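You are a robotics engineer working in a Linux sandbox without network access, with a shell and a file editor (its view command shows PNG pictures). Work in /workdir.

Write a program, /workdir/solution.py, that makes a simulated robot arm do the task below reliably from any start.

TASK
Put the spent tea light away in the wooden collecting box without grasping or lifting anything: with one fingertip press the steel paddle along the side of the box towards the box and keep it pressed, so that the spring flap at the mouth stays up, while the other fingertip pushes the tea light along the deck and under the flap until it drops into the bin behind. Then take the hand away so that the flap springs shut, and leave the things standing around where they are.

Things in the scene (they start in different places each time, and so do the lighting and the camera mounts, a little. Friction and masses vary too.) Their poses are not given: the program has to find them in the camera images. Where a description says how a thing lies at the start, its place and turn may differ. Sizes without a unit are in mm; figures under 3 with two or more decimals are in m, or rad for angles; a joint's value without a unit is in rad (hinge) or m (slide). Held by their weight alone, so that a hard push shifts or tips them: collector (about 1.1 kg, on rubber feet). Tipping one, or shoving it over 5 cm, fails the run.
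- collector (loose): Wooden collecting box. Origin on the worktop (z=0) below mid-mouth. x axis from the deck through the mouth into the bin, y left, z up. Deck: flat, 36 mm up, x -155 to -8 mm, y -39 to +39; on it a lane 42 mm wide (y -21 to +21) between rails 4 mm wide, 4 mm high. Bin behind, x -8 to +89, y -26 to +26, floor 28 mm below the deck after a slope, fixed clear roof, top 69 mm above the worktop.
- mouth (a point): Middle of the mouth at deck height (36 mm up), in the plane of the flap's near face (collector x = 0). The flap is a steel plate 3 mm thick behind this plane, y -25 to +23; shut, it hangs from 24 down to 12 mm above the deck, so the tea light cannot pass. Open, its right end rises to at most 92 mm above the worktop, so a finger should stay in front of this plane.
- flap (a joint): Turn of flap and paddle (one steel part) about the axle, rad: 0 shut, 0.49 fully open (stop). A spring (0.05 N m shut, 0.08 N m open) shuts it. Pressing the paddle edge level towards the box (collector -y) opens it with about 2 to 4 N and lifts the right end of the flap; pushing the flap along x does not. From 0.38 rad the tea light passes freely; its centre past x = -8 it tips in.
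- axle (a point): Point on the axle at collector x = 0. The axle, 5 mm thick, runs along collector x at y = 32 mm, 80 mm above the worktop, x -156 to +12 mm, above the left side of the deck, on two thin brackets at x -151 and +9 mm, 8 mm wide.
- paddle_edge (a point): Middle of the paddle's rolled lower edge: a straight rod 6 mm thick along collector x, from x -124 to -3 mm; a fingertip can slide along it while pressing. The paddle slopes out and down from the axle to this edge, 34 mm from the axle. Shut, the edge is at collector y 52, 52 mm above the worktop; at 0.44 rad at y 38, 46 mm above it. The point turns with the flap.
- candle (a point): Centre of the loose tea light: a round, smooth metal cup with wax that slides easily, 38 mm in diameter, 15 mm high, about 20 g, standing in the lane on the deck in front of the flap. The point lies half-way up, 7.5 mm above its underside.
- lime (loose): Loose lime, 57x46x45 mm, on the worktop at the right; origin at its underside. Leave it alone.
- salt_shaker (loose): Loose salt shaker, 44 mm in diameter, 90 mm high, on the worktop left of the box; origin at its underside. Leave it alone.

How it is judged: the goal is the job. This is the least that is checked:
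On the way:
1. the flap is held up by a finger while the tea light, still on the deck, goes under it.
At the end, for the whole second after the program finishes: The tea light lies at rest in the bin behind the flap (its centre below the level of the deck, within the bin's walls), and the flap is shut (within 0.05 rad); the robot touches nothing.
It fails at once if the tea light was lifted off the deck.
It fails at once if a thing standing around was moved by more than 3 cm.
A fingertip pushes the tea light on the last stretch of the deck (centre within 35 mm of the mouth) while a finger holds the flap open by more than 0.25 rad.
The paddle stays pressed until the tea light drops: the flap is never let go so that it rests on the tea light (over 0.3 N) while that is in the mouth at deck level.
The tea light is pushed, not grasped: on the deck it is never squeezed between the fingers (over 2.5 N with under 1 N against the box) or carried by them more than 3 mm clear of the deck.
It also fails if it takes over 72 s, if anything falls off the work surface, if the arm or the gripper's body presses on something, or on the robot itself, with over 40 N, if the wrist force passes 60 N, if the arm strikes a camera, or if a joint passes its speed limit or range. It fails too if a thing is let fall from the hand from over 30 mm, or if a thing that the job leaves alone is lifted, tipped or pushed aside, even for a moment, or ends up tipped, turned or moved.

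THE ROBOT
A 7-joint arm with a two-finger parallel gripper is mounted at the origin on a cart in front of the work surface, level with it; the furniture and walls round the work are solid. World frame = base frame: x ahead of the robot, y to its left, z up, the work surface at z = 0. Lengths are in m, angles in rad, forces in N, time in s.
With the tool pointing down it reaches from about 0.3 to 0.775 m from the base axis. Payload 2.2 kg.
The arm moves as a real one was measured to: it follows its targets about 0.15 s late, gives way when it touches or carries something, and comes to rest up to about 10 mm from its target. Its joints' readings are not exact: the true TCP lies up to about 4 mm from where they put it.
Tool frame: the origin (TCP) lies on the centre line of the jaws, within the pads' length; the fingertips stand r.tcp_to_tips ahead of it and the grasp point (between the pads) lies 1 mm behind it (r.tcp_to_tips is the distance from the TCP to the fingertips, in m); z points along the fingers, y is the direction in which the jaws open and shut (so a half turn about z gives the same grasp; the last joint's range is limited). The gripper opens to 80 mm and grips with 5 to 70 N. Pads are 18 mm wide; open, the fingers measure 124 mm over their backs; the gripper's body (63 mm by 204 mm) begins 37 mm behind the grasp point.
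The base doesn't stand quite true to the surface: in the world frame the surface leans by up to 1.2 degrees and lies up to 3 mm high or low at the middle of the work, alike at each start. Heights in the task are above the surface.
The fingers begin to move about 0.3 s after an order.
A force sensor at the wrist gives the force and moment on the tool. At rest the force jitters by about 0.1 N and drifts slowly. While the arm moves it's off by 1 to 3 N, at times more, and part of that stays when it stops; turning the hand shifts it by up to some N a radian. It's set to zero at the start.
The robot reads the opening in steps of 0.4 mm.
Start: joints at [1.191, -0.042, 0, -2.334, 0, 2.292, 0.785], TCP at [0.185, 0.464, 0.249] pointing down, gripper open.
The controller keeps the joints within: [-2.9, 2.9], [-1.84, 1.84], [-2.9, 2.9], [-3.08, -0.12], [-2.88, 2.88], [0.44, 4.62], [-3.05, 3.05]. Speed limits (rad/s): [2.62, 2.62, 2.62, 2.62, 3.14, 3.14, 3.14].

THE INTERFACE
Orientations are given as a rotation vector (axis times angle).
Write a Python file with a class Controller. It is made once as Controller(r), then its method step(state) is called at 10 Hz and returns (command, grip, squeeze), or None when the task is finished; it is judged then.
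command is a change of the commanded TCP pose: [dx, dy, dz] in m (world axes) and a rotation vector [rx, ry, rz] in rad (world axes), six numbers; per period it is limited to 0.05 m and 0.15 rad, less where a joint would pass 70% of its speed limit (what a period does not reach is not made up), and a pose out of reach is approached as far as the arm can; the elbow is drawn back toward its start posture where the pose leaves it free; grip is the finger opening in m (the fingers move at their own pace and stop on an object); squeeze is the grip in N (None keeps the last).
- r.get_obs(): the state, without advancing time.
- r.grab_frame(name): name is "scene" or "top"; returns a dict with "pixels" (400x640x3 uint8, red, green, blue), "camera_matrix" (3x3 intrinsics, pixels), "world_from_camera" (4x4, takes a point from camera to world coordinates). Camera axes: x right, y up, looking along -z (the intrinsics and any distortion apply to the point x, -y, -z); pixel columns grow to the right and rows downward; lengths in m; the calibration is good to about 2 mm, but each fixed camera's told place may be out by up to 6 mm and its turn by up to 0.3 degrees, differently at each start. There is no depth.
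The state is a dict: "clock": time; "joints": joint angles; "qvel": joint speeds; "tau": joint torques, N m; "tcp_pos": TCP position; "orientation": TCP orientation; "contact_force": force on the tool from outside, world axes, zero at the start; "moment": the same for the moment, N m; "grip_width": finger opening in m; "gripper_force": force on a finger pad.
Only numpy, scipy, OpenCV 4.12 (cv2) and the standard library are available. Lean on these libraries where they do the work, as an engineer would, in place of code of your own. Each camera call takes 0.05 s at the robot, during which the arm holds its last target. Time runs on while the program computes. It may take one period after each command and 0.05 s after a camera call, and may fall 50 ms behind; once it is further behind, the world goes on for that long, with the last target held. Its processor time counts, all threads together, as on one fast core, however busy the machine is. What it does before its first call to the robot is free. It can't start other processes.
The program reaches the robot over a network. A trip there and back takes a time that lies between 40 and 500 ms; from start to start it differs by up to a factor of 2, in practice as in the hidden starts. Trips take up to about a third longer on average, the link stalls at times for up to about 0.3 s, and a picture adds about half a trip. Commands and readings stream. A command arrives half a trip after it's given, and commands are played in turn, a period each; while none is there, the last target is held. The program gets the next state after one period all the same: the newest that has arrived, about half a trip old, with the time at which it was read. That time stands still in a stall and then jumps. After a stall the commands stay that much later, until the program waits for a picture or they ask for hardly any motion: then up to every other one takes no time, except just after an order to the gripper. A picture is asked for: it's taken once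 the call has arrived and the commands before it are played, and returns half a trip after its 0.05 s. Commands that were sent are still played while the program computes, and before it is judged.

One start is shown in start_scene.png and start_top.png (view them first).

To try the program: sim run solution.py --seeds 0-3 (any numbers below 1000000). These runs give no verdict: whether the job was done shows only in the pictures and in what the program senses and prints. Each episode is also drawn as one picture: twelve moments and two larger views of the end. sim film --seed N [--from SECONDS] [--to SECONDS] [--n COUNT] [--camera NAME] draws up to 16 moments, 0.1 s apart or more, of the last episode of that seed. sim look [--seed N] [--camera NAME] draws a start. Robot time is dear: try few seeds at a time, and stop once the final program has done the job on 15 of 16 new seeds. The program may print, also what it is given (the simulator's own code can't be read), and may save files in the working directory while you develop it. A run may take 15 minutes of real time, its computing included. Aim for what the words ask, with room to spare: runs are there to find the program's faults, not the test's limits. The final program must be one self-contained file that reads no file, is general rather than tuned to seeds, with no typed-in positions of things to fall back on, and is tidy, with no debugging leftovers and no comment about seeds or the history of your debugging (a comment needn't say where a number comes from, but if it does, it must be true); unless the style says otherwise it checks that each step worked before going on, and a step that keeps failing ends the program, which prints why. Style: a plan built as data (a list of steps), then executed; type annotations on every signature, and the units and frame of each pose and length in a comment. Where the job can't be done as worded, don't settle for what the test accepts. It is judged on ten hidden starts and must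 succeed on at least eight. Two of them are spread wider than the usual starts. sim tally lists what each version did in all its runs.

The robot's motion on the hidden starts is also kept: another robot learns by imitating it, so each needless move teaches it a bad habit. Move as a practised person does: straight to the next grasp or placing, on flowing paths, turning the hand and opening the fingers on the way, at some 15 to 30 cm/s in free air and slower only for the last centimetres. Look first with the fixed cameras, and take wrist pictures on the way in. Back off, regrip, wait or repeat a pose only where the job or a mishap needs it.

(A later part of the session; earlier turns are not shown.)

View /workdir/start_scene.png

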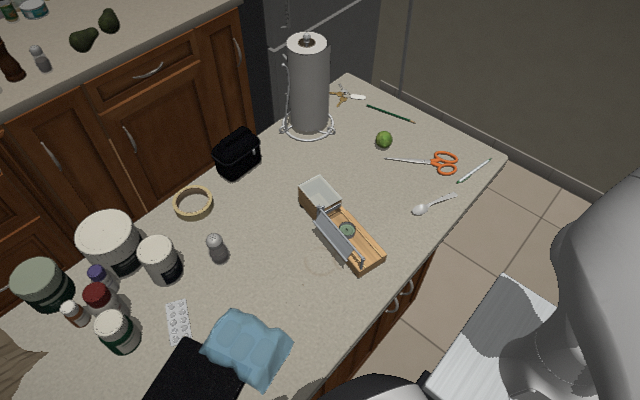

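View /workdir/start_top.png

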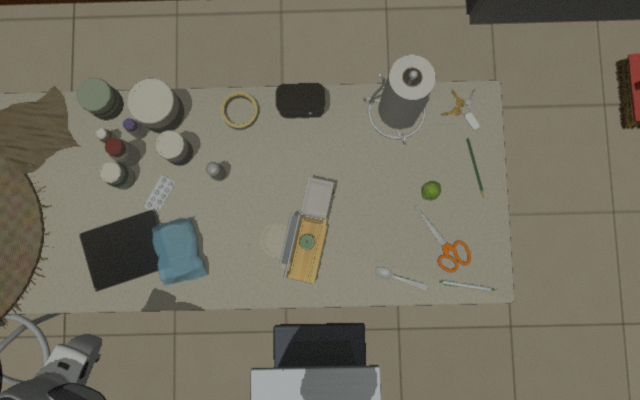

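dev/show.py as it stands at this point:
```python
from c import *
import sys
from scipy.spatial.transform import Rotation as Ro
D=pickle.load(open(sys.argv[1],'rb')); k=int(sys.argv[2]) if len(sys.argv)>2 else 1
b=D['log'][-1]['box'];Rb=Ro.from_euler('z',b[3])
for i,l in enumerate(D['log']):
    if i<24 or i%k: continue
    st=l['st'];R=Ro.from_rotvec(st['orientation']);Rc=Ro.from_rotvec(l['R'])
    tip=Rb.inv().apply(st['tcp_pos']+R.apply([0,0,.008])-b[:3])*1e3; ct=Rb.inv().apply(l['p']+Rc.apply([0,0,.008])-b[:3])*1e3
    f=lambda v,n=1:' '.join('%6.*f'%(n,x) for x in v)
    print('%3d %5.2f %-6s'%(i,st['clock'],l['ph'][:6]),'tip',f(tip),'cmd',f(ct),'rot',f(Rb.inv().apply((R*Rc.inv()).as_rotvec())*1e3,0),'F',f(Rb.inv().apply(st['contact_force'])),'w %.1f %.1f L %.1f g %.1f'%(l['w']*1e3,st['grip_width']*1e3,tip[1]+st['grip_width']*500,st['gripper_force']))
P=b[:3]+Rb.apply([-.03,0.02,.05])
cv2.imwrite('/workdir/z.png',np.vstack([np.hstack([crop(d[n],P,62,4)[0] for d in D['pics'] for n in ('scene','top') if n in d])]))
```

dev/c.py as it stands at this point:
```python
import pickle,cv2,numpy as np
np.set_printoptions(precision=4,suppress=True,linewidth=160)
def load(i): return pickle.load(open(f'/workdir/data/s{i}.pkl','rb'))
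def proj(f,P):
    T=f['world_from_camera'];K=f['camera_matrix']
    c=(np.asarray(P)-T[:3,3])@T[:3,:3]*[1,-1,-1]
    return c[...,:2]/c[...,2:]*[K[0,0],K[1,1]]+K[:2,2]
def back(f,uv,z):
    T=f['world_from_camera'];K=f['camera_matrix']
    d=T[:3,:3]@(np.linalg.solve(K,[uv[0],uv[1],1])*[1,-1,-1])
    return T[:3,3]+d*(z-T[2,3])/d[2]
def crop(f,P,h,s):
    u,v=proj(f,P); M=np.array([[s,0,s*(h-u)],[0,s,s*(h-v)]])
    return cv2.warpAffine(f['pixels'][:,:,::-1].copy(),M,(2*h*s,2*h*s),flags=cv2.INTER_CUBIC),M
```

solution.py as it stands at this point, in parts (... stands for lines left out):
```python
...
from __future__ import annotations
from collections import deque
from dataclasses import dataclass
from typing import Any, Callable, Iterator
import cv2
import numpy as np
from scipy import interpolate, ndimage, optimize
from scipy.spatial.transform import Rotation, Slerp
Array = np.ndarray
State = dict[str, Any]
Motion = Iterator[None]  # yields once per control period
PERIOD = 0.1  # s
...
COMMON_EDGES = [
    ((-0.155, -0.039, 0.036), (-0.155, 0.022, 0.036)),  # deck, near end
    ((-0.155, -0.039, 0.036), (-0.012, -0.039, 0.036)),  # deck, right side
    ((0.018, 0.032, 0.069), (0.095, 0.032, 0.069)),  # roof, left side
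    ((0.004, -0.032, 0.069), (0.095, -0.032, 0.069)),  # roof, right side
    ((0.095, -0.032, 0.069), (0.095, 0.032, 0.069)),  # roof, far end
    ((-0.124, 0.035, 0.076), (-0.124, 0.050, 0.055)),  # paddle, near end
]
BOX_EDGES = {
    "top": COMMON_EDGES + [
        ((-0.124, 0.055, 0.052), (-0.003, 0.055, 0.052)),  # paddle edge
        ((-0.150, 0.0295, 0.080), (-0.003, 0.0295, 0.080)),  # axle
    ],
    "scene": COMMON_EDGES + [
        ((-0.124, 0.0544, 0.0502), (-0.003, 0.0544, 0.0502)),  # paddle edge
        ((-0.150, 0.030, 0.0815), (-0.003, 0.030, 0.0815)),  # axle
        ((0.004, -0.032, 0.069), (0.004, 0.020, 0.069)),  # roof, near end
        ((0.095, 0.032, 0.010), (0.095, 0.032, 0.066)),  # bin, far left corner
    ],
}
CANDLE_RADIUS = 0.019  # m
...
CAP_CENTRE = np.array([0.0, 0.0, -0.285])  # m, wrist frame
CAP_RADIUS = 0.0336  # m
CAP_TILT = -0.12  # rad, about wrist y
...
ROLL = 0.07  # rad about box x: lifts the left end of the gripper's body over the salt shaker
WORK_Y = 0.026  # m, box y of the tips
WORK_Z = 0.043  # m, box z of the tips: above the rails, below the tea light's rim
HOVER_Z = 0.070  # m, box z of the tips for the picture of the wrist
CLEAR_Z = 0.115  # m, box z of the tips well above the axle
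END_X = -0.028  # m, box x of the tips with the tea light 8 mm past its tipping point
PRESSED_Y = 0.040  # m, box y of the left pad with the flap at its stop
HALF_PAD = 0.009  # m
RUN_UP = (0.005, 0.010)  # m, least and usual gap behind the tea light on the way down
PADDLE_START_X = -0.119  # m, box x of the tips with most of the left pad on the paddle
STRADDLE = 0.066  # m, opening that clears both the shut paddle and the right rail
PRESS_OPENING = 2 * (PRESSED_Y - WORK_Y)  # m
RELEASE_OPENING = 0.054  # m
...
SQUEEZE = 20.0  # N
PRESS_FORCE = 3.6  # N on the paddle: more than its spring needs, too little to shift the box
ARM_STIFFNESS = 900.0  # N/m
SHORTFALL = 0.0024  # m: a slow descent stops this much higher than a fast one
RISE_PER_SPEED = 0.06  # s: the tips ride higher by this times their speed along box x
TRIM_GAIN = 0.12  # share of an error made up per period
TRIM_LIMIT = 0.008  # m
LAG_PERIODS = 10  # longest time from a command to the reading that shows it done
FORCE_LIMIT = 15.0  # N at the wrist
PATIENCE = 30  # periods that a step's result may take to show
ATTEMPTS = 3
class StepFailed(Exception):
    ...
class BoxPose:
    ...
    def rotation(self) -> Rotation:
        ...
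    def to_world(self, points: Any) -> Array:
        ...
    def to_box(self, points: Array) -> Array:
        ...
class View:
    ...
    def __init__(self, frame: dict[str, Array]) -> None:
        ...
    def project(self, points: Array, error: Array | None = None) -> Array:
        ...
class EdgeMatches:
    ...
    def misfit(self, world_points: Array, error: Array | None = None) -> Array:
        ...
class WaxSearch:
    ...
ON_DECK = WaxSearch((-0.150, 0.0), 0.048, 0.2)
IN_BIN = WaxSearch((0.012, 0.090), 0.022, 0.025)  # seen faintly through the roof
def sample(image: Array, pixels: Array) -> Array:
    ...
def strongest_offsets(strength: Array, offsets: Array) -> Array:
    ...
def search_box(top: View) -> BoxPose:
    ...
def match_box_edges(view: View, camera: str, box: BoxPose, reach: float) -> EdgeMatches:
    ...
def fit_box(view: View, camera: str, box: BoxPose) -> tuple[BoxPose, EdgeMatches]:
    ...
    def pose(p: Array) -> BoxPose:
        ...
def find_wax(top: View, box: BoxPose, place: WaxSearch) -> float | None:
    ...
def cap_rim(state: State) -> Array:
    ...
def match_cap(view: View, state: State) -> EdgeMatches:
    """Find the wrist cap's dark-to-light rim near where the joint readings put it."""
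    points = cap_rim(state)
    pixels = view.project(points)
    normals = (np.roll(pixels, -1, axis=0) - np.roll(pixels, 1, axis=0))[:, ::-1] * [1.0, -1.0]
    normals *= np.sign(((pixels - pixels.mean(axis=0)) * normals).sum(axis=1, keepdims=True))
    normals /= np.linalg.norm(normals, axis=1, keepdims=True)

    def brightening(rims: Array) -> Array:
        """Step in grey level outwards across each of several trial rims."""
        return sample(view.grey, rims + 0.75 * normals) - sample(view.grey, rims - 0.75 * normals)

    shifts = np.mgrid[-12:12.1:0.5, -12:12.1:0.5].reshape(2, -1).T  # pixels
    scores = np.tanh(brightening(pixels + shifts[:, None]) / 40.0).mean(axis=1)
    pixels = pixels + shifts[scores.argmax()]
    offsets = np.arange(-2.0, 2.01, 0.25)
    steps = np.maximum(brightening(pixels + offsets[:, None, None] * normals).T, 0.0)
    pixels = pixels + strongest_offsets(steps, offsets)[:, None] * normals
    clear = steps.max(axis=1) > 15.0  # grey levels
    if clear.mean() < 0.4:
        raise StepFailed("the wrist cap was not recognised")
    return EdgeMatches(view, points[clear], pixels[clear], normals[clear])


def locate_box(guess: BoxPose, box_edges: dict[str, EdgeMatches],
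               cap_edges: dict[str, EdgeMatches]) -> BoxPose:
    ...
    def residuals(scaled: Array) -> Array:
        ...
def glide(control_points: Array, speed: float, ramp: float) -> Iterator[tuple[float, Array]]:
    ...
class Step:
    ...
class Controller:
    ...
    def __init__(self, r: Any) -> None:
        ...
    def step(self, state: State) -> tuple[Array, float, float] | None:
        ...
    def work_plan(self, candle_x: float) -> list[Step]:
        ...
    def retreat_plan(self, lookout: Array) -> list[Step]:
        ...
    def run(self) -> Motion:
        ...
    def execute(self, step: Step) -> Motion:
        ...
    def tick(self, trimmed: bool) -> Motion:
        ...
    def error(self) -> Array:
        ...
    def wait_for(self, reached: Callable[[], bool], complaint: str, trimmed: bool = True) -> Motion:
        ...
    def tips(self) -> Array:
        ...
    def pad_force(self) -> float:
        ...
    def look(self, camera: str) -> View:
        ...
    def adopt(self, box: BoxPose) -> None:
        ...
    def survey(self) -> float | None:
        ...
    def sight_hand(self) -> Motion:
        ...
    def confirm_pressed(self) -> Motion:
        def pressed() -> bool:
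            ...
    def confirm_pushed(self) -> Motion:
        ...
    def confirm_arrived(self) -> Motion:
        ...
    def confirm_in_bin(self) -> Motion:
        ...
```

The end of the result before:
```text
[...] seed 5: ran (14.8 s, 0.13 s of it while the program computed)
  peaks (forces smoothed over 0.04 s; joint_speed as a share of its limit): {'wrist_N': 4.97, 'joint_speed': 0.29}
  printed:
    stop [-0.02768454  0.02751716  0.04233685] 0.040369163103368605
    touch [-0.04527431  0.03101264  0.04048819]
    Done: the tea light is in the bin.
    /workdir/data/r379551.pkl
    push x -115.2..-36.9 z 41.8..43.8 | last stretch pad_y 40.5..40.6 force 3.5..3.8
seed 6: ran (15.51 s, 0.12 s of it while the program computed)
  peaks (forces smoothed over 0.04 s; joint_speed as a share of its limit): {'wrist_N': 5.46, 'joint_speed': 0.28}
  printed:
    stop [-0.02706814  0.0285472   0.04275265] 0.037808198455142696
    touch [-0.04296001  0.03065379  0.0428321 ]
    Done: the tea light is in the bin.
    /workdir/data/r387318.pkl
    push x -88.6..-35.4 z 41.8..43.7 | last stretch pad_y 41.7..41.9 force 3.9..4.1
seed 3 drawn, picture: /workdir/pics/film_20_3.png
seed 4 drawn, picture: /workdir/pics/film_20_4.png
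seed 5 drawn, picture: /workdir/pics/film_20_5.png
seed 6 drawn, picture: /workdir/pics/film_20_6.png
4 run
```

```bash
cd /workdir/dev; python3 show.py ../data/r387318.pkl | sed -n 6,75p | cut -c1-150; python3 show.py ../data/r404500.pkl | sed -n 6,75p | cut -c1-150
```

```bash
cd /workdir/dev; cat > cal.py <<'E'
from c import *
import sys,glob; sys.path.insert(0,'..')
import solution as S
from scipy import optimize
from scipy.spatial.transform import Rotation as Ro
runs=[]
for fn in sorted(glob.glob('../data/r*.pkl')):
    D=pickle.load(open(fn,'rb')); d=D['pics'][0]; V={n:S.View(d[n]) for n in('top','scene')}
    bt,et=S.fit_box(V['top'],'top',S.search_box(V['top'])); bs,es=S.fit_box(V['scene'],'scene',bt)
    h=D['pics'][1]; runs.append((fn,D,bt,{'top':et,'scene':es},h,{n:S.View(h[n]) for n in V}))
def shape(g):
    S.CAP_RADIUS,S.CAP_TILT=g; out=[]
    for fn,D,bt,E,h,V in runs:
        for n in V:
            m=S.match_cap(V[n],h[n+'_st']); r=m.misfit(m.points); r=r-m.normals@np.linalg.lstsq(m.normals,r,rcond=None)[0]; out.append(np.mean(np.log1p((r/.4)**2)))
    return np.mean(out)
if 'shape' in sys.argv:
    o=optimize.minimize(shape,[.0336,-.12],method='Nelder-Mead',options=dict(xatol=1e-3,fatol=1e-3,initial_simplex=[[.0336,-.12],[.034,-.12],[.0336,-.16]]));print(o.x,o.fun); shape(o.x)
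def fing(B,st,side,out):
    return B.to_box(st['tcp_pos']+Ro.from_rotvec(st['orientation']).apply([0,-side*(st['grip_width']/2+out),.008]))*1e3
O=[];L=[]
for fn,D,bt,E,h,V in runs:
    C={n:S.match_cap(V[n],h[n+'_st']) for n in V}; B=S.locate_box(bt,E,C); B0=S.locate_box(bt,E,{})
    sh={n:np.linalg.lstsq(m.normals,-m.misfit(m.points),rcond=None)[0] for n,m in C.items()}
    f=optimize.least_squares(lambda o:np.concatenate([m.misfit(m.points+o) for m in C.values()]),[0,0,0],loss='soft_l1').x*1e3;O.append(f)
    I=D['info']; 
    print(fn[8:],'at',B.origin*1e3,'nocap-cap',(B0.origin-B.origin)*1e3,'capoff',f.round(1),[len(m.points) for m in C.values()],'deck z %.1f (nocap %.1f)'%(fing(B,I['touch'],-1,.011)[2],fing(B0,I['touch'],-1,.011)[2]) if 'stop' in I or '389182' in fn else '')
    for n,m in C.items():
        im,T=crop(h[n],m.points.mean(0),32,4)
        for u in m.pixels@T[:,:2].T+T[:,2]: cv2.circle(im,tuple(u.astype(int)),1,(0,255,0),-1)
        L.append(im)
print(np.mean(O,0),np.std(O,0))
while len(L)%8: L.append(L[0]*0)
cv2.imwrite('../z.png',np.vstack([np.hstack(L[i:i+8]) for i in range(0,len(L),8)]))
E
python3 cal.py shape
```

View /workdir/z.png

```text
 29  3.58 fly to tip -143.7   72.1  187.4 cmd  -86.6   29.5   75.8 rot    -11      2     24 F    0.7   -2.5    1.5 w 66.0 66.2 L 105.2 g 0.0
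 30  3.68 fly to tip -128.4   55.1  173.2 cmd  -86.5   29.5   72.8 rot    -12      4     -1 F   -0.1   -1.1   -0.0 w 66.0 66.2 L 88.2 g 0.0
 31  3.78 fly to tip -115.6   41.2  154.5 cmd  -86.5   29.5   72.4 rot    -15      8    -10 F    0.3   -1.4    1.3 w 66.0 66.2 L 74.2 g 0.0
 32  3.88 fly to tip -106.4   32.5  131.6 cmd  -86.5   29.5   72.4 rot    -18     13    -11 F    1.3   -1.7    0.1 w 66.0 66.2 L 65.6 g 0.0
 33  3.98 go dow tip -101.0   28.8  107.9 cmd  -86.4   29.4   70.8 rot    -21     19    -10 F    0.9   -1.0   -1.2 w 66.0 66.2 L 61.9 g 0.0
 34  4.95 go dow tip  -91.5   30.4   72.2 cmd  -85.5   28.7   68.0 rot     -6     18    -12 F    0.7   -1.3   -0.1 w 66.0 66.2 L 63.4 g 0.0
 35  5.05 go dow tip  -91.5   30.4   72.2 cmd  -84.2   27.6   63.8 rot     -6     18    -12 F    0.6   -1.2   -0.0 w 66.0 66.2 L 63.5 g 0.0
 36  5.15 go dow tip  -91.5   30.4   72.2 cmd  -83.0   26.7   59.6 rot     -6     18    -12 F    0.8   -1.1   -0.3 w 66.0 66.2 L 63.5 g 0.0
 37  5.24 go dow tip  -91.5   30.8   72.0 cmd  -82.2   26.0   55.4 rot     -4     18    -12 F    0.5   -1.6   -0.1 w 66.0 66.2 L 63.8 g 0.0
 38  5.35 go dow tip  -91.4   31.0   71.5 cmd  -81.7   25.6   51.3 rot      0     18    -13 F    1.0   -1.2   -0.1 w 66.0 66.2 L 64.1 g 0.0
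 39  5.45 go dow tip  -91.4   30.2   69.7 cmd  -81.3   24.7   47.1 rot      3     17    -16 F    1.5   -1.2    0.4 w 28.0 66.2 L 63.3 g 0.0
 40  5.55 go dow tip  -91.5   28.7   65.8 cmd  -81.2   24.0   43.1 rot      3     17    -17 F    1.0   -1.5    1.5 w 28.0 66.2 L 61.8 g 0.0
 41  5.65 go dow tip  -91.1   27.7   61.0 cmd  -81.2   23.4   41.0 rot      3     17    -17 F    0.8   -0.7    0.3 w 28.0 66.2 L 60.7 g 0.0
 42  5.75 go dow tip  -90.3   27.2   56.4 cmd  -81.2   22.8   40.8 rot      3     17    -16 F    0.1   -1.0    0.4 w 28.0 66.2 L 60.2 g 0.0
 43  5.85 go dow tip  -89.7   26.7   52.0 cmd  -81.2   22.2   40.8 rot      2     17    -14 F    0.5   -1.7    0.1 w 28.0 66.2 L 59.7 g 0.0
 44  5.95 go dow tip  -89.3   25.8   48.0 cmd  -81.2   21.6   40.8 rot      2     17    -13 F    1.0   -0.7    0.2 w 28.0 65.8 L 58.7 g 0.0
 45  6.05 go dow tip  -88.9   24.8   45.4 cmd  -81.2   21.2   40.8 rot      2     17    -11 F    0.8    0.4   -0.3 w 28.0 59.0 L 54.3 g 1.3
 46  6.15 go dow tip  -88.8   26.3   44.2 cmd  -81.1   21.2   40.8 rot      5     18     -8 F    0.7    1.6   -0.7 w 28.0 49.5 L 51.1 g 1.3
 47  6.25 push t tip  -88.6   28.0   43.5 cmd  -80.8   21.1   40.8 rot      7     17     -3 F    0.9    1.9   -0.4 w 28.0 39.7 L 47.8 g 1.3
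 48  6.35 push t tip  -88.5   27.8   43.3 cmd  -79.1   21.0   40.3 rot      8     17      0 F    0.8    2.0   -0.8 w 28.0 30.6 L 43.1 g 1.4
 49  6.45 push t tip  -88.4   27.3   43.2 cmd  -75.6   21.1   39.4 rot      8     18      2 F   -0.3    2.8    0.4 w 28.0 28.4 L 41.5 g 2.2
 50  6.55 push t tip  -88.4   27.5   43.1 cmd  -70.8   21.2   38.6 rot      9     18      6 F   -1.0    2.1    1.4 w 28.0 28.0 L 41.5 g 1.9
 51  6.64 push t tip  -88.3   27.5   43.1 cmd  -65.8   21.2   38.2 rot     10     18      8 F   -1.0    2.2    1.0 w 28.0 28.0 L 41.5 g 1.8
 52  6.75 push t tip  -88.0   27.5   43.2 cmd  -60.8   21.2   38.0 rot     10     18      9 F   -0.8    2.8   -0.2 w 28.0 28.0 L 41.5 g 1.8
 53  6.85 push t tip  -86.6   27.5   43.4 cmd  -56.0   21.2   38.0 rot      9     17      9 F   -1.1    2.6    0.2 w 28.0 28.0 L 41.5 g 1.8
 54  6.95 push t tip  -82.8   27.5   43.7 cmd  -51.2   21.2   37.9 rot      9     12      9 F   -1.1    2.7    1.1 w 28.0 28.0 L 41.5 g 1.8
 55  7.04 push t tip  -78.0   27.5   43.6 cmd  -46.3   21.2   37.9 rot      8      7      9 F   -1.7    2.4    1.1 w 28.0 28.0 L 41.5 g 1.9
 56  7.15 push t tip  -71.9   27.6   43.1 cmd  -41.5   21.2   37.9 rot      7      1      9 F   -0.8    2.3    0.9 w 28.0 28.0 L 41.6 g 1.9
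 57  7.25 push t tip  -66.3   27.6   42.6 cmd  -36.7   21.3   37.9 rot      6     -5      9 F   -1.2    2.5   -0.2 w 28.0 28.0 L 41.6 g 1.9
 58  7.34 push t tip  -61.2   27.7   42.2 cmd  -31.8   21.3   37.9 rot      5    -10      8 F   -0.9    2.5    1.5 w 28.0 28.0 L 41.7 g 2.0
 59  7.45 push t tip  -55.6   27.7   41.9 cmd  -27.2   21.3   38.0 rot      5    -14      8 F   -1.2    2.8    0.9 w 28.0 28.0 L 41.7 g 1.9
 60  7.55 push t tip  -50.8   27.8   41.8 cmd  -23.9   21.4   38.5 rot      5    -15      8 F   -1.2    2.0   -0.1 w 28.0 28.0 L 41.8 g 1.9
 61  7.65 push t tip  -46.1   27.8   41.9 cmd  -22.4   21.5   39.4 rot      5    -15      8 F   -1.0    2.7    0.2 w 28.0 28.0 L 41.8 g 2.0
 62  7.75 push t tip  -41.6   27.8   42.0 cmd  -22.2   21.5   40.2 rot      5    -14      8 F   -0.8    2.4    0.7 w 28.0 28.0 L 41.8 g 2.0
 63  7.85 push t tip  -37.0   27.9   42.1 cmd  -22.2   21.5   40.6 rot      5    -15      8 F   -1.0    2.6    1.0 w 28.0 28.0 L 41.8 g 1.9
 64  7.95 push t tip  -32.8   27.9   42.1 cmd  -22.2   21.6   40.8 rot      5    -14      8 F   -1.1    2.0    1.1 w 28.0 28.0 L 41.9 g 2.1
 65  8.05 touch  tip  -29.8   27.9   42.2 cmd  -22.2   21.6   40.8 rot      5    -14      8 F   -0.6    2.3    0.1 w 28.0 28.0 L 41.9 g 1.9
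 66  8.14 touch  tip  -28.2   27.9   42.4 cmd  -22.2   21.6   40.8 rot      5    -13      8 F   -1.0    2.1    0.4 w 28.0 28.0 L 41.9 g 1.8
 67  8.25 touch  tip  -27.8   27.9   42.5 cmd  -22.2   21.6   40.8 rot      5    -12      8 F   -0.5    2.5   -0.5 w 28.0 28.0 L 41.9 g 1.8
 68  8.33 touch  tip  -27.8   27.9   42.5 cmd  -22.2   21.6   40.8 rot      5    -12      8 F   -0.9    2.2   -0.2 w 26.8 28.0 L 41.9 g 1.8
 69  8.44 touch  tip  -27.8   27.9   42.5 cmd  -22.2   21.6   40.8 rot      5    -12      8 F   -0.7    2.5    0.0 w 25.6 28.0 L 41.9 g 1.8
 70  8.54 touch  tip  -27.8   27.9   42.5 cmd  -22.2   21.6   40.8 rot      5    -12      8 F   -0.6    2.2   -0.1 w 24.4 28.0 L 41.9 g 1.8
 71  8.64 touch  tip  -27.8   27.9   42.4 cmd  -22.2   21.6   40.8 rot      5    -12      8 F   -1.0    2.3    0.1 w 23.2 28.0 L 41.9 g 1.8
 72  8.75 touch  tip  -27.8   27.9   42.4 cmd  -22.2   21.6   40.8 rot      5    -11      8 F   -1.0    2.2    0.3 w 22.0 28.0 L 41.9 g 1.8
 73  8.85 touch  tip  -27.8   27.9   42.4 cmd  -22.2   21.6   40.8 rot      5    -11      8 F   -0.9    2.4    0.3 w 20.8 28.0 L 41.9 g 1.8
 74  8.95 touch  tip  -27.7   28.2   42.5 cmd  -22.2   21.6   40.8 rot      6    -11      8 F   -0.7    2.9   -0.2 w 19.6 27.2 L 41.8 g 1.8
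 75  9.05 touch  tip  -27.6   28.4   42.5 cmd  -22.2   21.6   40.8 rot      6    -11      8 F   -0.1    2.6   -0.3 w 18.4 25.7 L 41.3 g 2.0
 76  9.15 touch  tip  -27.5   28.5   42.6 cmd  -22.2   21.6   40.8 rot      6    -11      8 F   -0.2    2.8   -0.6 w 17.2 24.6 L 40.8 g 2.0
 77  9.24 touch  tip  -27.4   28.5   42.6 cmd  -22.2   21.6   40.8 rot      6    -11      8 F    0.0    2.7   -0.9 w 16.0 23.4 L 40.2 g 1.9
 78  9.34 touch  tip  -27.3   28.5   42.7 cmd  -22.2   21.6   40.8 rot      6    -11      7 F    0.4    2.5   -1.0 w 14.8 22.3 L 39.6 g 1.9
 79  9.45 touch  tip  -27.2   28.5   42.7 cmd  -22.2   21.6   40.8 rot      6    -12      7 F    0.4    2.9   -0.8 w 13.6 21.2 L 39.1 g 2.0
 80  9.54 touch  tip  -27.1   28.6   42.7 cmd  -22.2   21.6   40.8 rot      6    -12      7 F    0.4    2.7   -0.8 w 12.4 20.0 L 38.6 g 2.0
 81  9.65 touch  tip  -27.1   28.5   42.8 cmd  -22.7   23.5   42.3 rot      6    -12      7 F    0.1    3.0   -0.4 w 64.0 18.5 L 37.8 g 6.2
 82  9.75 touch  tip  -27.1   28.3   42.7 cmd  -23.7   25.7   43.6 rot      6    -11      7 F   -0.1    2.5   -0.4 w 64.0 17.8 L 37.2 g 20.0
 83  9.85 touch  tip  -27.1   28.3   42.7 cmd  -25.7   26.3   45.4 rot      5    -11      7 F    0.2    2.8   -0.4 w 64.0 17.8 L 37.2 g 20.0
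 84  9.95 touch  tip  -27.1   28.3   42.8 cmd  -28.5   27.2   47.3 rot      5    -11      8 F    0.3    2.4   -0.6 w 64.0 17.8 L 37.2 g 20.0
 85 10.05 touch  tip  -27.1   28.4   42.8 cmd  -31.7   28.1   48.8 rot      4    -11      7 F    0.8    1.2   -1.3 w 64.0 17.8 L 37.3 g 20.0
 86 10.15 touch  tip  -27.1   28.5   42.7 cmd  -35.2   28.8   49.5 rot      3    -11      7 F    1.2    0.0   -1.6 w 64.0 17.8 L 37.4 g 20.0
 87 10.25 touch  tip  -26.9   29.7   43.0 cmd  -38.8   29.2   49.3 rot      3    -11      7 F    0.5    0.6    1.1 w 64.0 23.4 L 41.4 g 1.0
 88 10.35 touch  tip  -26.7   30.9   43.3 cmd  -42.0   29.3   48.2 rot      4    -12      7 F    0.5    0.5    0.4 w 64.0 32.9 L 47.3 g 0.7
 89 10.45 touch  tip  -26.5   31.3   43.8 cmd  -44.2   29.2   47.0 rot      4    -13      6 F    1.0    0.0    0.6 w 64.0 42.7 L 52.7 g 0.6
 90 10.54 touch  tip  -27.8   31.1   44.1 cmd  -45.0   29.2   46.3 rot      3    -11      6 F    1.6   -0.6   -0.1 w 64.0 51.8 L 57.0 g 0.0
 91 10.65 touch  tip  -31.6   30.5   43.8 cmd  -45.2   29.2   46.2 rot      2     -6      6 F    1.0   -2.3    0.1 w 64.0 61.6 L 61.3 g 0.0
 92 10.74 touch  tip  -35.6   30.6   43.3 cmd  -45.2   29.2   46.2 rot      2     -0      6 F    0.8   -1.6   -0.8 w 64.0 63.5 L 62.3 g 0.0
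 93 10.85 touch  tip  -39.3   30.9   43.1 cmd  -45.2   29.2   46.2 rot      2      4      7 F    1.4   -1.5    0.7 w 64.0 63.9 L 62.8 g 0.1
 94 10.93 touch  tip  -41.2   30.8   43.0 cmd  -45.2   29.2   46.2 rot      2      7      7 F    0.9   -1.4    0.9 w 64.0 63.9 L 62.8 g 0.4
 95 11.05 touch  tip  -42.4   30.7   43.0 cmd  -45.2   29.2   46.2 rot      2      8      7 F    1.0   -1.2    1.0 w 64.0 63.9 L 62.7 g 0.3
 96 11.13 touch  tip  -42.6   30.7   43.0 cmd  -45.2   29.2   46.2 rot      2      9      8 F    1.4   -1.3    0.8 w 64.0 63.9 L 62.6 g 0.3
 97 11.25 touch  tip  -42.6   30.7   43.0 cmd  -45.2   29.2   45.2 rot      3      9      8 F    1.2   -1.2    0.5 w 64.0 63.9 L 62.6 g 0.3
 98 11.34 touch  tip  -42.6   30.7   43.0 cmd  -45.2   29.2   44.2 rot      3      9      8 F    1.4   -1.2    1.0 w 64.0 63.9 L 62.6 g 0.3
 29  3.62 fly to tip -152.4   76.2  173.6 cmd -119.5   28.3   78.9 rot      2     -0     -5 F    0.4   -1.6    0.6 w 66.0 66.2 L 109.3 g 0.0
 30  3.73 fly to tip -144.1   57.3  157.0 cmd -119.4   28.0   71.0 rot      3      2    -13 F    0.8   -0.7    1.5 w 66.0 66.2 L 90.4 g 0.0
 31  3.82 fly to tip -138.3   43.4  138.1 cmd -119.4   28.0   68.0 rot      1      6    -15 F    2.8   -1.1    0.9 w 66.0 66.2 L 76.5 g 0.0
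 32  3.92 fly to tip -133.7   34.9  115.0 cmd -119.4   28.0   67.7 rot     -3     13    -13 F    1.7   -0.3    1.3 w 66.0 66.2 L 68.0 g 0.0
 33  4.03 fly to tip -130.5   32.0   91.4 cmd -119.4   28.0   67.7 rot     -8     22     -9 F    1.0   -1.9   -1.0 w 66.0 66.2 L 65.0 g 0.0
 34  4.12 go dow tip -128.6   31.5   76.8 cmd -119.2   27.8   66.0 rot    -10     26     -7 F    0.8   -1.0   -1.2 w 66.0 66.2 L 64.6 g 0.0
 35  4.96 go dow tip -123.1   30.5   66.6 cmd -118.3   26.7   63.6 rot      1     19    -11 F   -0.2   -0.5   -0.1 w 66.0 66.2 L 63.6 g 0.0
 36  5.06 go dow tip -123.1   30.5   66.6 cmd -117.1   25.3   59.7 rot      1     19    -11 F   -0.2   -0.5   -0.1 w 66.0 66.2 L 63.6 g 0.0
 37  5.15 go dow tip -123.1   30.5   66.6 cmd -116.3   24.5   55.7 rot      1     19    -11 F   -0.1   -0.4   -0.4 w 66.0 66.2 L 63.5 g 0.0
 38  5.26 go dow tip -123.0   30.7   66.4 cmd -115.8   23.9   51.7 rot      2     18    -11 F    0.2   -0.8    0.1 w 66.0 66.2 L 63.8 g 0.0
 39  5.36 go dow tip -122.7   31.0   66.0 cmd -115.5   23.0   47.7 rot      4     16    -12 F    0.2   -0.4   -0.0 w 28.0 66.2 L 64.1 g 0.0
 40  5.46 go dow tip -122.5   30.6   65.3 cmd -115.4   22.3   43.9 rot      7     14    -15 F    0.1   -0.4    0.2 w 28.0 66.2 L 63.7 g 0.0
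 41  5.56 go dow tip -122.7   29.7   63.1 cmd -115.4   21.7   41.9 rot      9     12    -17 F    0.6   -0.7   -0.4 w 28.0 66.2 L 62.8 g 0.0
 42  5.66 go dow tip -122.7   28.9   59.5 cmd -115.4   21.1   41.6 rot     10     12    -19 F   -0.2   -0.7    0.2 w 28.0 66.2 L 62.0 g 0.0
 43  5.76 go dow tip -122.4   28.4   55.1 cmd -115.4   20.5   41.7 rot     10     12    -19 F    0.2   -0.3    0.4 w 28.0 66.2 L 61.5 g 0.0
 44  5.86 go dow tip -122.0   27.8   50.6 cmd -115.4   19.9   41.7 rot     10     12    -20 F   -0.1   -0.5   -0.3 w 28.0 66.2 L 60.9 g 0.0
 45  5.95 go dow tip -121.7   27.0   47.1 cmd -115.4   19.5   41.7 rot      9     13    -19 F    0.2   -0.4   -0.3 w 28.0 62.7 L 58.4 g 0.0
 46  6.06 go dow tip -121.4   27.6   44.5 cmd -115.3   19.5   41.7 rot     12     14    -16 F   -0.5    1.5   -0.7 w 28.0 52.9 L 54.0 g 1.2
 47  6.16 go dow tip -121.2   28.9   43.7 cmd -115.3   19.3   41.7 rot     14     15    -11 F    0.0    2.0   -1.3 w 28.0 42.7 L 50.3 g 1.3
 48  6.26 push t tip -121.0   28.9   43.5 cmd -115.0   19.1   41.6 rot     15     15     -7 F    0.1    3.0   -0.9 w 28.0 32.9 L 45.4 g 1.4
 49  6.36 push t tip -120.9   28.0   43.5 cmd -113.4   19.0   41.1 rot     15     14     -4 F    0.1    2.6   -1.1 w 28.0 28.7 L 42.3 g 1.4
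 50  6.46 push t tip -120.8   27.5   43.4 cmd -110.0   19.0   40.2 rot     16     14     -1 F   -0.4    2.8    0.2 w 28.0 28.0 L 41.5 g 1.7
 51  6.56 push t tip -120.7   27.5   43.3 cmd -105.3   19.0   39.4 rot     17     15      3 F   -1.2    3.1    1.5 w 28.0 28.0 L 41.5 g 1.9
 52  6.66 push t tip -120.6   27.5   43.2 cmd -100.4   19.0   39.1 rot     18     15      7 F   -1.7    3.8    2.0 w 28.0 28.0 L 41.5 g 2.0
 53  6.74 push t tip -120.4   27.5   43.2 cmd  -95.6   19.1   38.9 rot     18     15      8 F   -1.6    3.3    1.4 w 28.0 28.0 L 41.5 g 1.9
 54  6.86 push t tip -119.5   27.6   43.5 cmd  -90.8   19.0   38.8 rot     18     14      9 F   -1.7    3.1   -0.5 w 28.0 28.0 L 41.6 g 1.5
 55  6.95 push t tip -116.8   27.3   44.2 cmd  -86.0   18.9   38.8 rot     16     11      9 F   -1.7    2.7    0.1 w 28.0 28.0 L 41.3 g 1.4
 56  7.05 push t tip -111.7   26.6   45.3 cmd  -81.2   18.8   38.6 rot     14      6      9 F   -1.0    1.8    2.3 w 28.0 28.0 L 40.6 g 1.6
 57  7.16 push t tip -105.6   25.7   46.2 cmd  -76.4   18.9   38.4 rot     10     -0      8 F   -1.9    1.3    2.1 w 28.0 28.0 L 39.7 g 2.1
 58  7.26 push t tip -100.9   25.4   46.0 cmd  -71.6   19.1   38.1 rot      7     -3      8 F   -2.7    1.5    3.8 w 28.0 28.0 L 39.4 g 2.8
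 59  7.32 push t tip  -98.0   25.2   46.1 cmd  -66.8   19.5   37.8 rot      6     -6      8 F   -3.3    2.1    3.8 w 28.0 28.0 L 39.2 g 3.0
 60  7.44 push t tip  -91.8   25.2   46.3 cmd  -62.1   19.8   37.6 rot      3    -11      9 F   -3.1    2.1    4.3 w 28.0 28.0 L 39.2 g 3.1
 61  7.56 push t tip  -86.0   25.2   46.4 cmd  -57.3   20.2   37.3 rot      1    -15      9 F   -2.7    1.7    4.6 w 28.0 28.0 L 39.2 g 3.2
 62  7.66 push t tip  -82.0   25.3   46.4 cmd  -52.5   20.7   37.0 rot      0    -15      9 F   -4.0    1.7    5.4 w 28.0 28.0 L 39.2 g 3.6
 63  7.76 push t tip  -78.0   25.3   46.5 cmd  -47.7   21.0   36.7 rot      0    -16      8 F   -3.7    1.7    5.1 w 28.0 28.0 L 39.3 g 3.2
 64  7.86 push t tip  -73.3   25.3   46.6 cmd  -42.9   21.4   36.4 rot     -0    -17      8 F   -3.9    0.9    5.6 w 28.0 28.0 L 39.3 g 3.2
 65  7.94 push t tip  -69.2   25.4   46.6 cmd  -38.1   21.8   36.1 rot     -1    -17      8 F   -3.8    1.7    6.3 w 28.0 28.0 L 39.4 g 3.3
 66  8.05 push t tip  -63.9   25.5   46.7 cmd  -33.3   22.2   35.8 rot     -1    -18      8 F   -3.1    0.8    6.3 w 28.0 28.0 L 39.5 g 3.3
 67  8.15 push t tip  -59.1   25.8   46.6 cmd  -28.7   22.6   35.5 rot     -1    -18      8 F   -3.3    1.2    6.2 w 28.0 28.0 L 39.8 g 3.2
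 68  8.25 push t tip  -54.3   26.7   46.1 cmd  -25.4   22.8   35.7 rot     -0    -17      8 F   -2.8    2.4    4.1 w 28.0 28.0 L 40.7 g 2.5
 69  8.35 push t tip  -49.2   28.0   44.4 cmd  -23.9   22.6   36.6 rot     -0    -18      8 F   -0.5    1.8    1.4 w 28.0 28.0 L 42.0 g 1.2
 70  8.46 push t tip  -43.6   28.5   41.3 cmd  -23.7   22.5   37.4 rot     -1    -18      8 F   -1.0    1.9    0.9 w 28.0 28.0 L 42.5 g 1.2
 71  8.56 push t tip  -38.7   28.6   39.4 cmd  -23.7   22.3   38.2 rot     -2    -17      8 F   -0.4    1.8   -0.1 w 28.0 28.0 L 42.6 g 1.2
 72  8.66 push t tip  -34.1   28.7   38.7 cmd  -23.7   22.2   38.7 rot     -2    -17      8 F   -1.1    2.4    0.1 w 28.0 28.0 L 42.7 g 1.2
 73  8.76 touch  tip  -30.4   28.9   38.7 cmd  -23.7   22.2   38.7 rot     -1    -16      8 F   -1.1    2.3   -0.2 w 28.0 28.0 L 42.9 g 1.2
 74  8.86 touch  tip  -28.4   28.7   38.9 cmd  -23.7   22.2   38.7 rot     -1    -15      7 F   -0.9    1.9   -0.7 w 28.0 28.0 L 42.7 g 1.3
 75  8.96 touch  tip  -27.8   28.5   39.1 cmd  -23.7   22.2   38.7 rot     -1    -14      7 F   -0.5    2.2   -1.1 w 28.0 28.0 L 42.5 g 1.3
 76  9.06 touch  tip  -27.6   28.3   39.3 cmd  -23.7   22.2   38.7 rot     -0    -14      7 F   -0.9    2.4   -1.2 w 26.8 28.0 L 42.3 g 1.3
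 77  9.16 touch  tip  -27.6   28.3   39.4 cmd  -23.7   22.2   38.7 rot     -0    -13      7 F   -0.6    2.3   -1.2 w 25.6 28.0 L 42.3 g 1.3
 78  9.26 touch  tip  -27.6   28.3   39.4 cmd  -23.7   22.2   38.7 rot     -0    -13      7 F   -0.9    2.4   -0.9 w 24.4 28.0 L 42.3 g 1.4
 79  9.35 touch  tip  -27.6   28.3   39.4 cmd  -23.7   22.2   38.7 rot      0    -13      7 F   -1.2    2.4   -0.9 w 23.2 28.0 L 42.3 g 1.4
 80  9.46 touch  tip  -27.6   28.3   39.4 cmd  -23.7   22.2   38.7 rot      0    -13      7 F   -1.2    2.3   -0.8 w 22.0 28.0 L 42.3 g 1.4
 81  9.56 touch  tip  -27.6   28.3   39.4 cmd  -23.7   22.2   38.7 rot      0    -13      7 F   -1.0    2.0   -0.7 w 20.8 28.0 L 42.2 g 1.4
 82  9.64 touch  tip  -27.6   28.3   39.4 cmd  -24.1   23.1   41.4 rot      0    -13      7 F   -1.4    4.0   -0.3 w 64.0 27.6 L 42.1 g 2.3
 83  9.75 touch  tip  -27.5   28.9   39.4 cmd  -25.1   24.8   43.4 rot      1    -12      7 F   -0.8    3.6    0.4 w 64.0 26.5 L 42.2 g 2.2
 84  9.86 touch  tip  -27.4   29.5   39.4 cmd  -27.0   25.1   45.6 rot      2    -12      7 F   -2.0    3.5    0.7 w 64.0 24.9 L 42.0 g 2.1
 85  9.96 touch  tip  -27.3   30.0   39.4 cmd  -29.8   25.8   47.7 rot      3    -12      8 F   -2.0    3.7    0.8 w 64.0 23.8 L 41.9 g 2.2
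 86 10.06 touch  tip  -27.2   30.5   39.4 cmd  -33.0   26.6   49.4 rot      3    -11      8 F   -2.2    4.1    0.7 w 64.0 22.7 L 41.8 g 2.2
 87 10.14 touch  tip  -27.1   30.9   39.5 cmd  -36.5   27.2   50.2 rot      3    -10      8 F   -2.1    4.1    0.2 w 64.0 21.5 L 41.7 g 2.3
 88 10.26 touch  tip  -26.8   31.2   39.7 cmd  -40.0   27.6   50.1 rot      3    -10      8 F   -1.1    1.5    0.3 w 64.0 22.7 L 42.5 g 1.2
 89 10.36 touch  tip  -26.7   30.0   40.3 cmd  -43.3   27.7   49.0 rot      1    -11      7 F   -1.3    1.4   -0.7 w 64.0 31.0 L 45.5 g 1.2
 90 10.46 touch  tip  -26.6   29.0   41.5 cmd  -45.4   27.6   47.8 rot      1    -12      6 F   -1.3    1.0   -0.1 w 64.0 40.8 L 49.4 g 0.9
 91 10.56 touch  tip  -27.1   28.6   43.5 cmd  -46.3   27.5   47.1 rot      0    -14      5 F    0.9    1.3    0.4 w 64.0 51.0 L 54.1 g 0.7
 92 10.66 touch  tip  -29.6   28.6   45.1 cmd  -46.4   27.5   47.1 rot      1    -13      5 F   -0.0   -0.4   -0.3 w 64.0 60.5 L 58.8 g 0.0
 93 10.76 touch  tip  -34.5   27.9   45.0 cmd  -46.4   27.5   47.1 rot      1     -7      4 F    0.1   -0.3   -1.0 w 64.0 63.5 L 59.7 g 0.0
 94 10.86 touch  tip  -39.2   27.8   44.0 cmd  -46.4   27.5   47.1 rot      3     -1      3 F    0.3   -0.1   -0.4 w 64.0 63.9 L 59.7 g 0.0
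 95 10.96 touch  tip  -42.4   28.1   43.0 cmd  -46.4   27.5   47.1 rot      4      4      2 F   -0.5   -0.5   -0.1 w 64.0 63.9 L 60.0 g 0.0
 96 11.06 touch  tip  -43.9   28.5   42.5 cmd  -46.4   27.5   47.1 rot      5      6      2 F   -0.4   -0.3    0.0 w 64.0 63.9 L 60.4 g 0.0
 97 11.16 touch  tip  -44.1   28.6   42.5 cmd  -46.4   27.5   47.1 rot      6      6      3 F    0.1   -0.5   -0.4 w 64.0 63.9 L 60.5 g 0.0
 98 11.25 touch  tip  -44.0   28.6   42.7 cmd  -46.4   27.5   46.1 rot      6      6      4 F   -0.2   -0.4   -0.3 w 64.0 63.9 L 60.6 g 0.0
```

```text
Traceback (most recent call last):
  File "/workdir/dev/cal.py", line 18, in <module>
    o=optimize.minimize(shape,[.0336,-.12],method='Nelder-Mead',options=dict(xatol=1e-3,fatol=1e-3,initial_simplex=[[.0336,-.12],[.034,-.12],[.0336,-.16]]));print(o.x,o.fun); shape(o.x)
  File "/workdir/dev/cal.py", line 15, in shape
    m=S.match_cap(V[n],h[n+'_st']); r=m.misfit(m.points); r=r-m.normals@np.linalg.lstsq(m.normals,r,rcond=None)[0]; out.append(np.mean(np.log1p((r/.4)**2)))
  File "/workdir/dev/../solution.py", line 273, in match_cap
    raise StepFailed("the wrist cap was not recognised")
solution.StepFailed: the wrist cap was not recognised
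```

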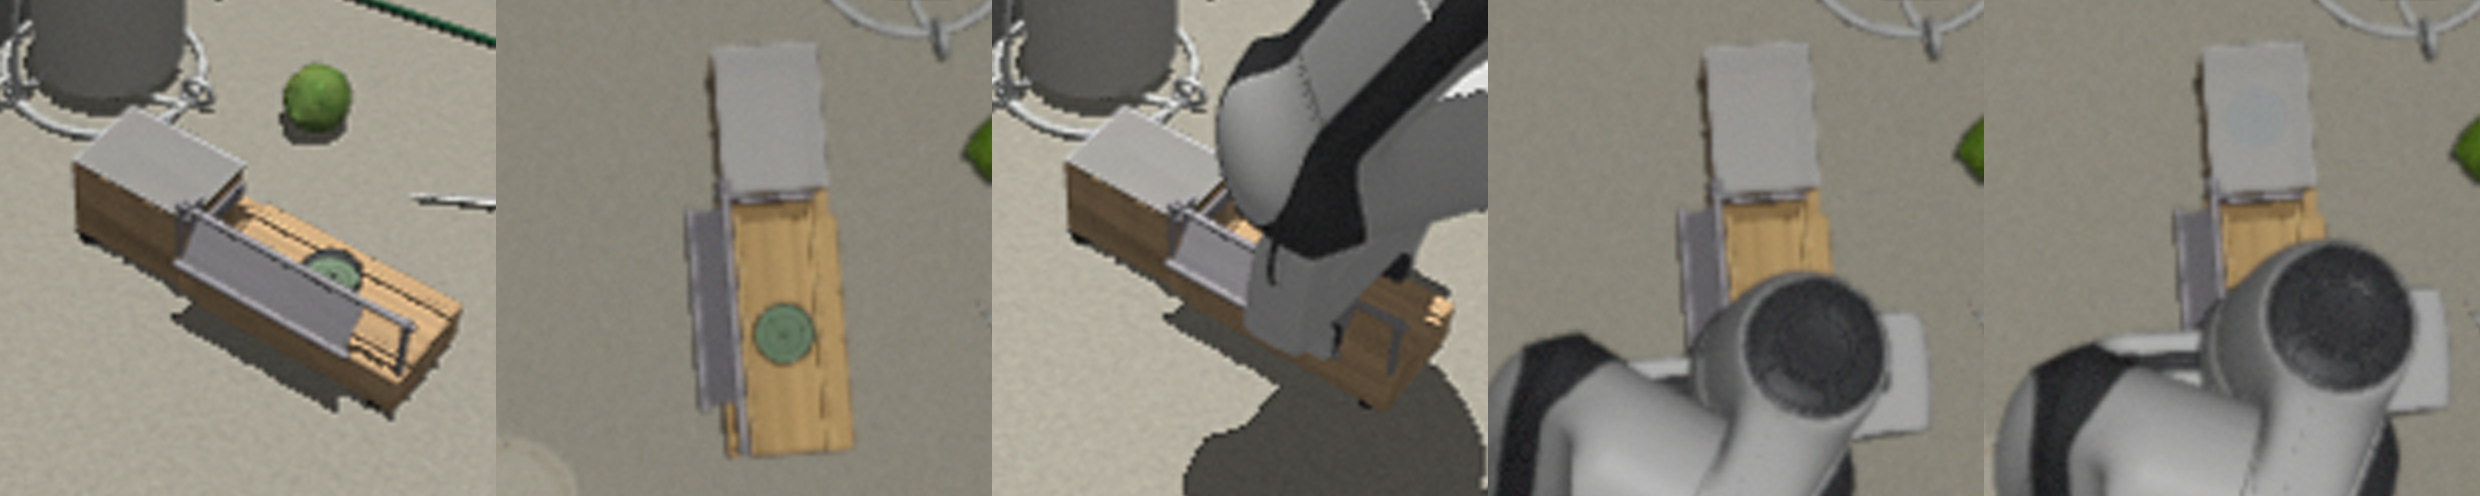

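```bash
cd /workdir/dev; sed -i 's/clear.mean() < 0.4/clear.mean() < 0.2/' ../solution.py; python3 cal.py shape
```

View /workdir/z.png

```text
[ 0.034  -0.1708] 0.4125688795450961
r379551.pkl at [543.5459  90.3624  -0.8824] nocap-cap [0.5587 1.7353 0.3736] capoff [-0.4  2.1  1.5] [48, 46] deck z 37.1 (nocap 36.8)
r387318.pkl at [652.2851 -49.1431  -1.3647] nocap-cap [-0.424   3.5096  2.0659] capoff [-0.6  2.6  1.6] [48, 40] deck z 39.4 (nocap 37.3)
r389182.pkl at [575.8528  27.1973  -1.4223] nocap-cap [-2.635   6.5145 -0.2735] capoff [  1.3   3.6 -11.3] [48, 48] deck z 38.0 (nocap 38.3)
r403305.pkl at [516.3596  19.583   -1.6475] nocap-cap [-3.133   7.5966  0.9922] capoff [-4.3  9.6  3.8] [48, 48] 
r403467.pkl at [545.9016 -93.4733  -3.6559] nocap-cap [-3.5537  3.0919  2.7988] capoff [ 1.5  3.2 -1.8] [48, 35] 
r404500.pkl at [ 608.3164 -131.8755   -1.0213] nocap-cap [0.1549 1.7418 0.3676] capoff [ 0.3 -0.6 -2.9] [48, 19] deck z 38.0 (nocap 37.6)
r405541.pkl at [534.7931   6.2805  -1.7442] nocap-cap [-4.5994  2.7999  1.4425] capoff [-5.1  3.6  3.3] [48, 48] deck z 37.6 (nocap 36.2)
[-1.0495  3.4702 -0.81  ] [2.4224 2.8512 4.8538]
```

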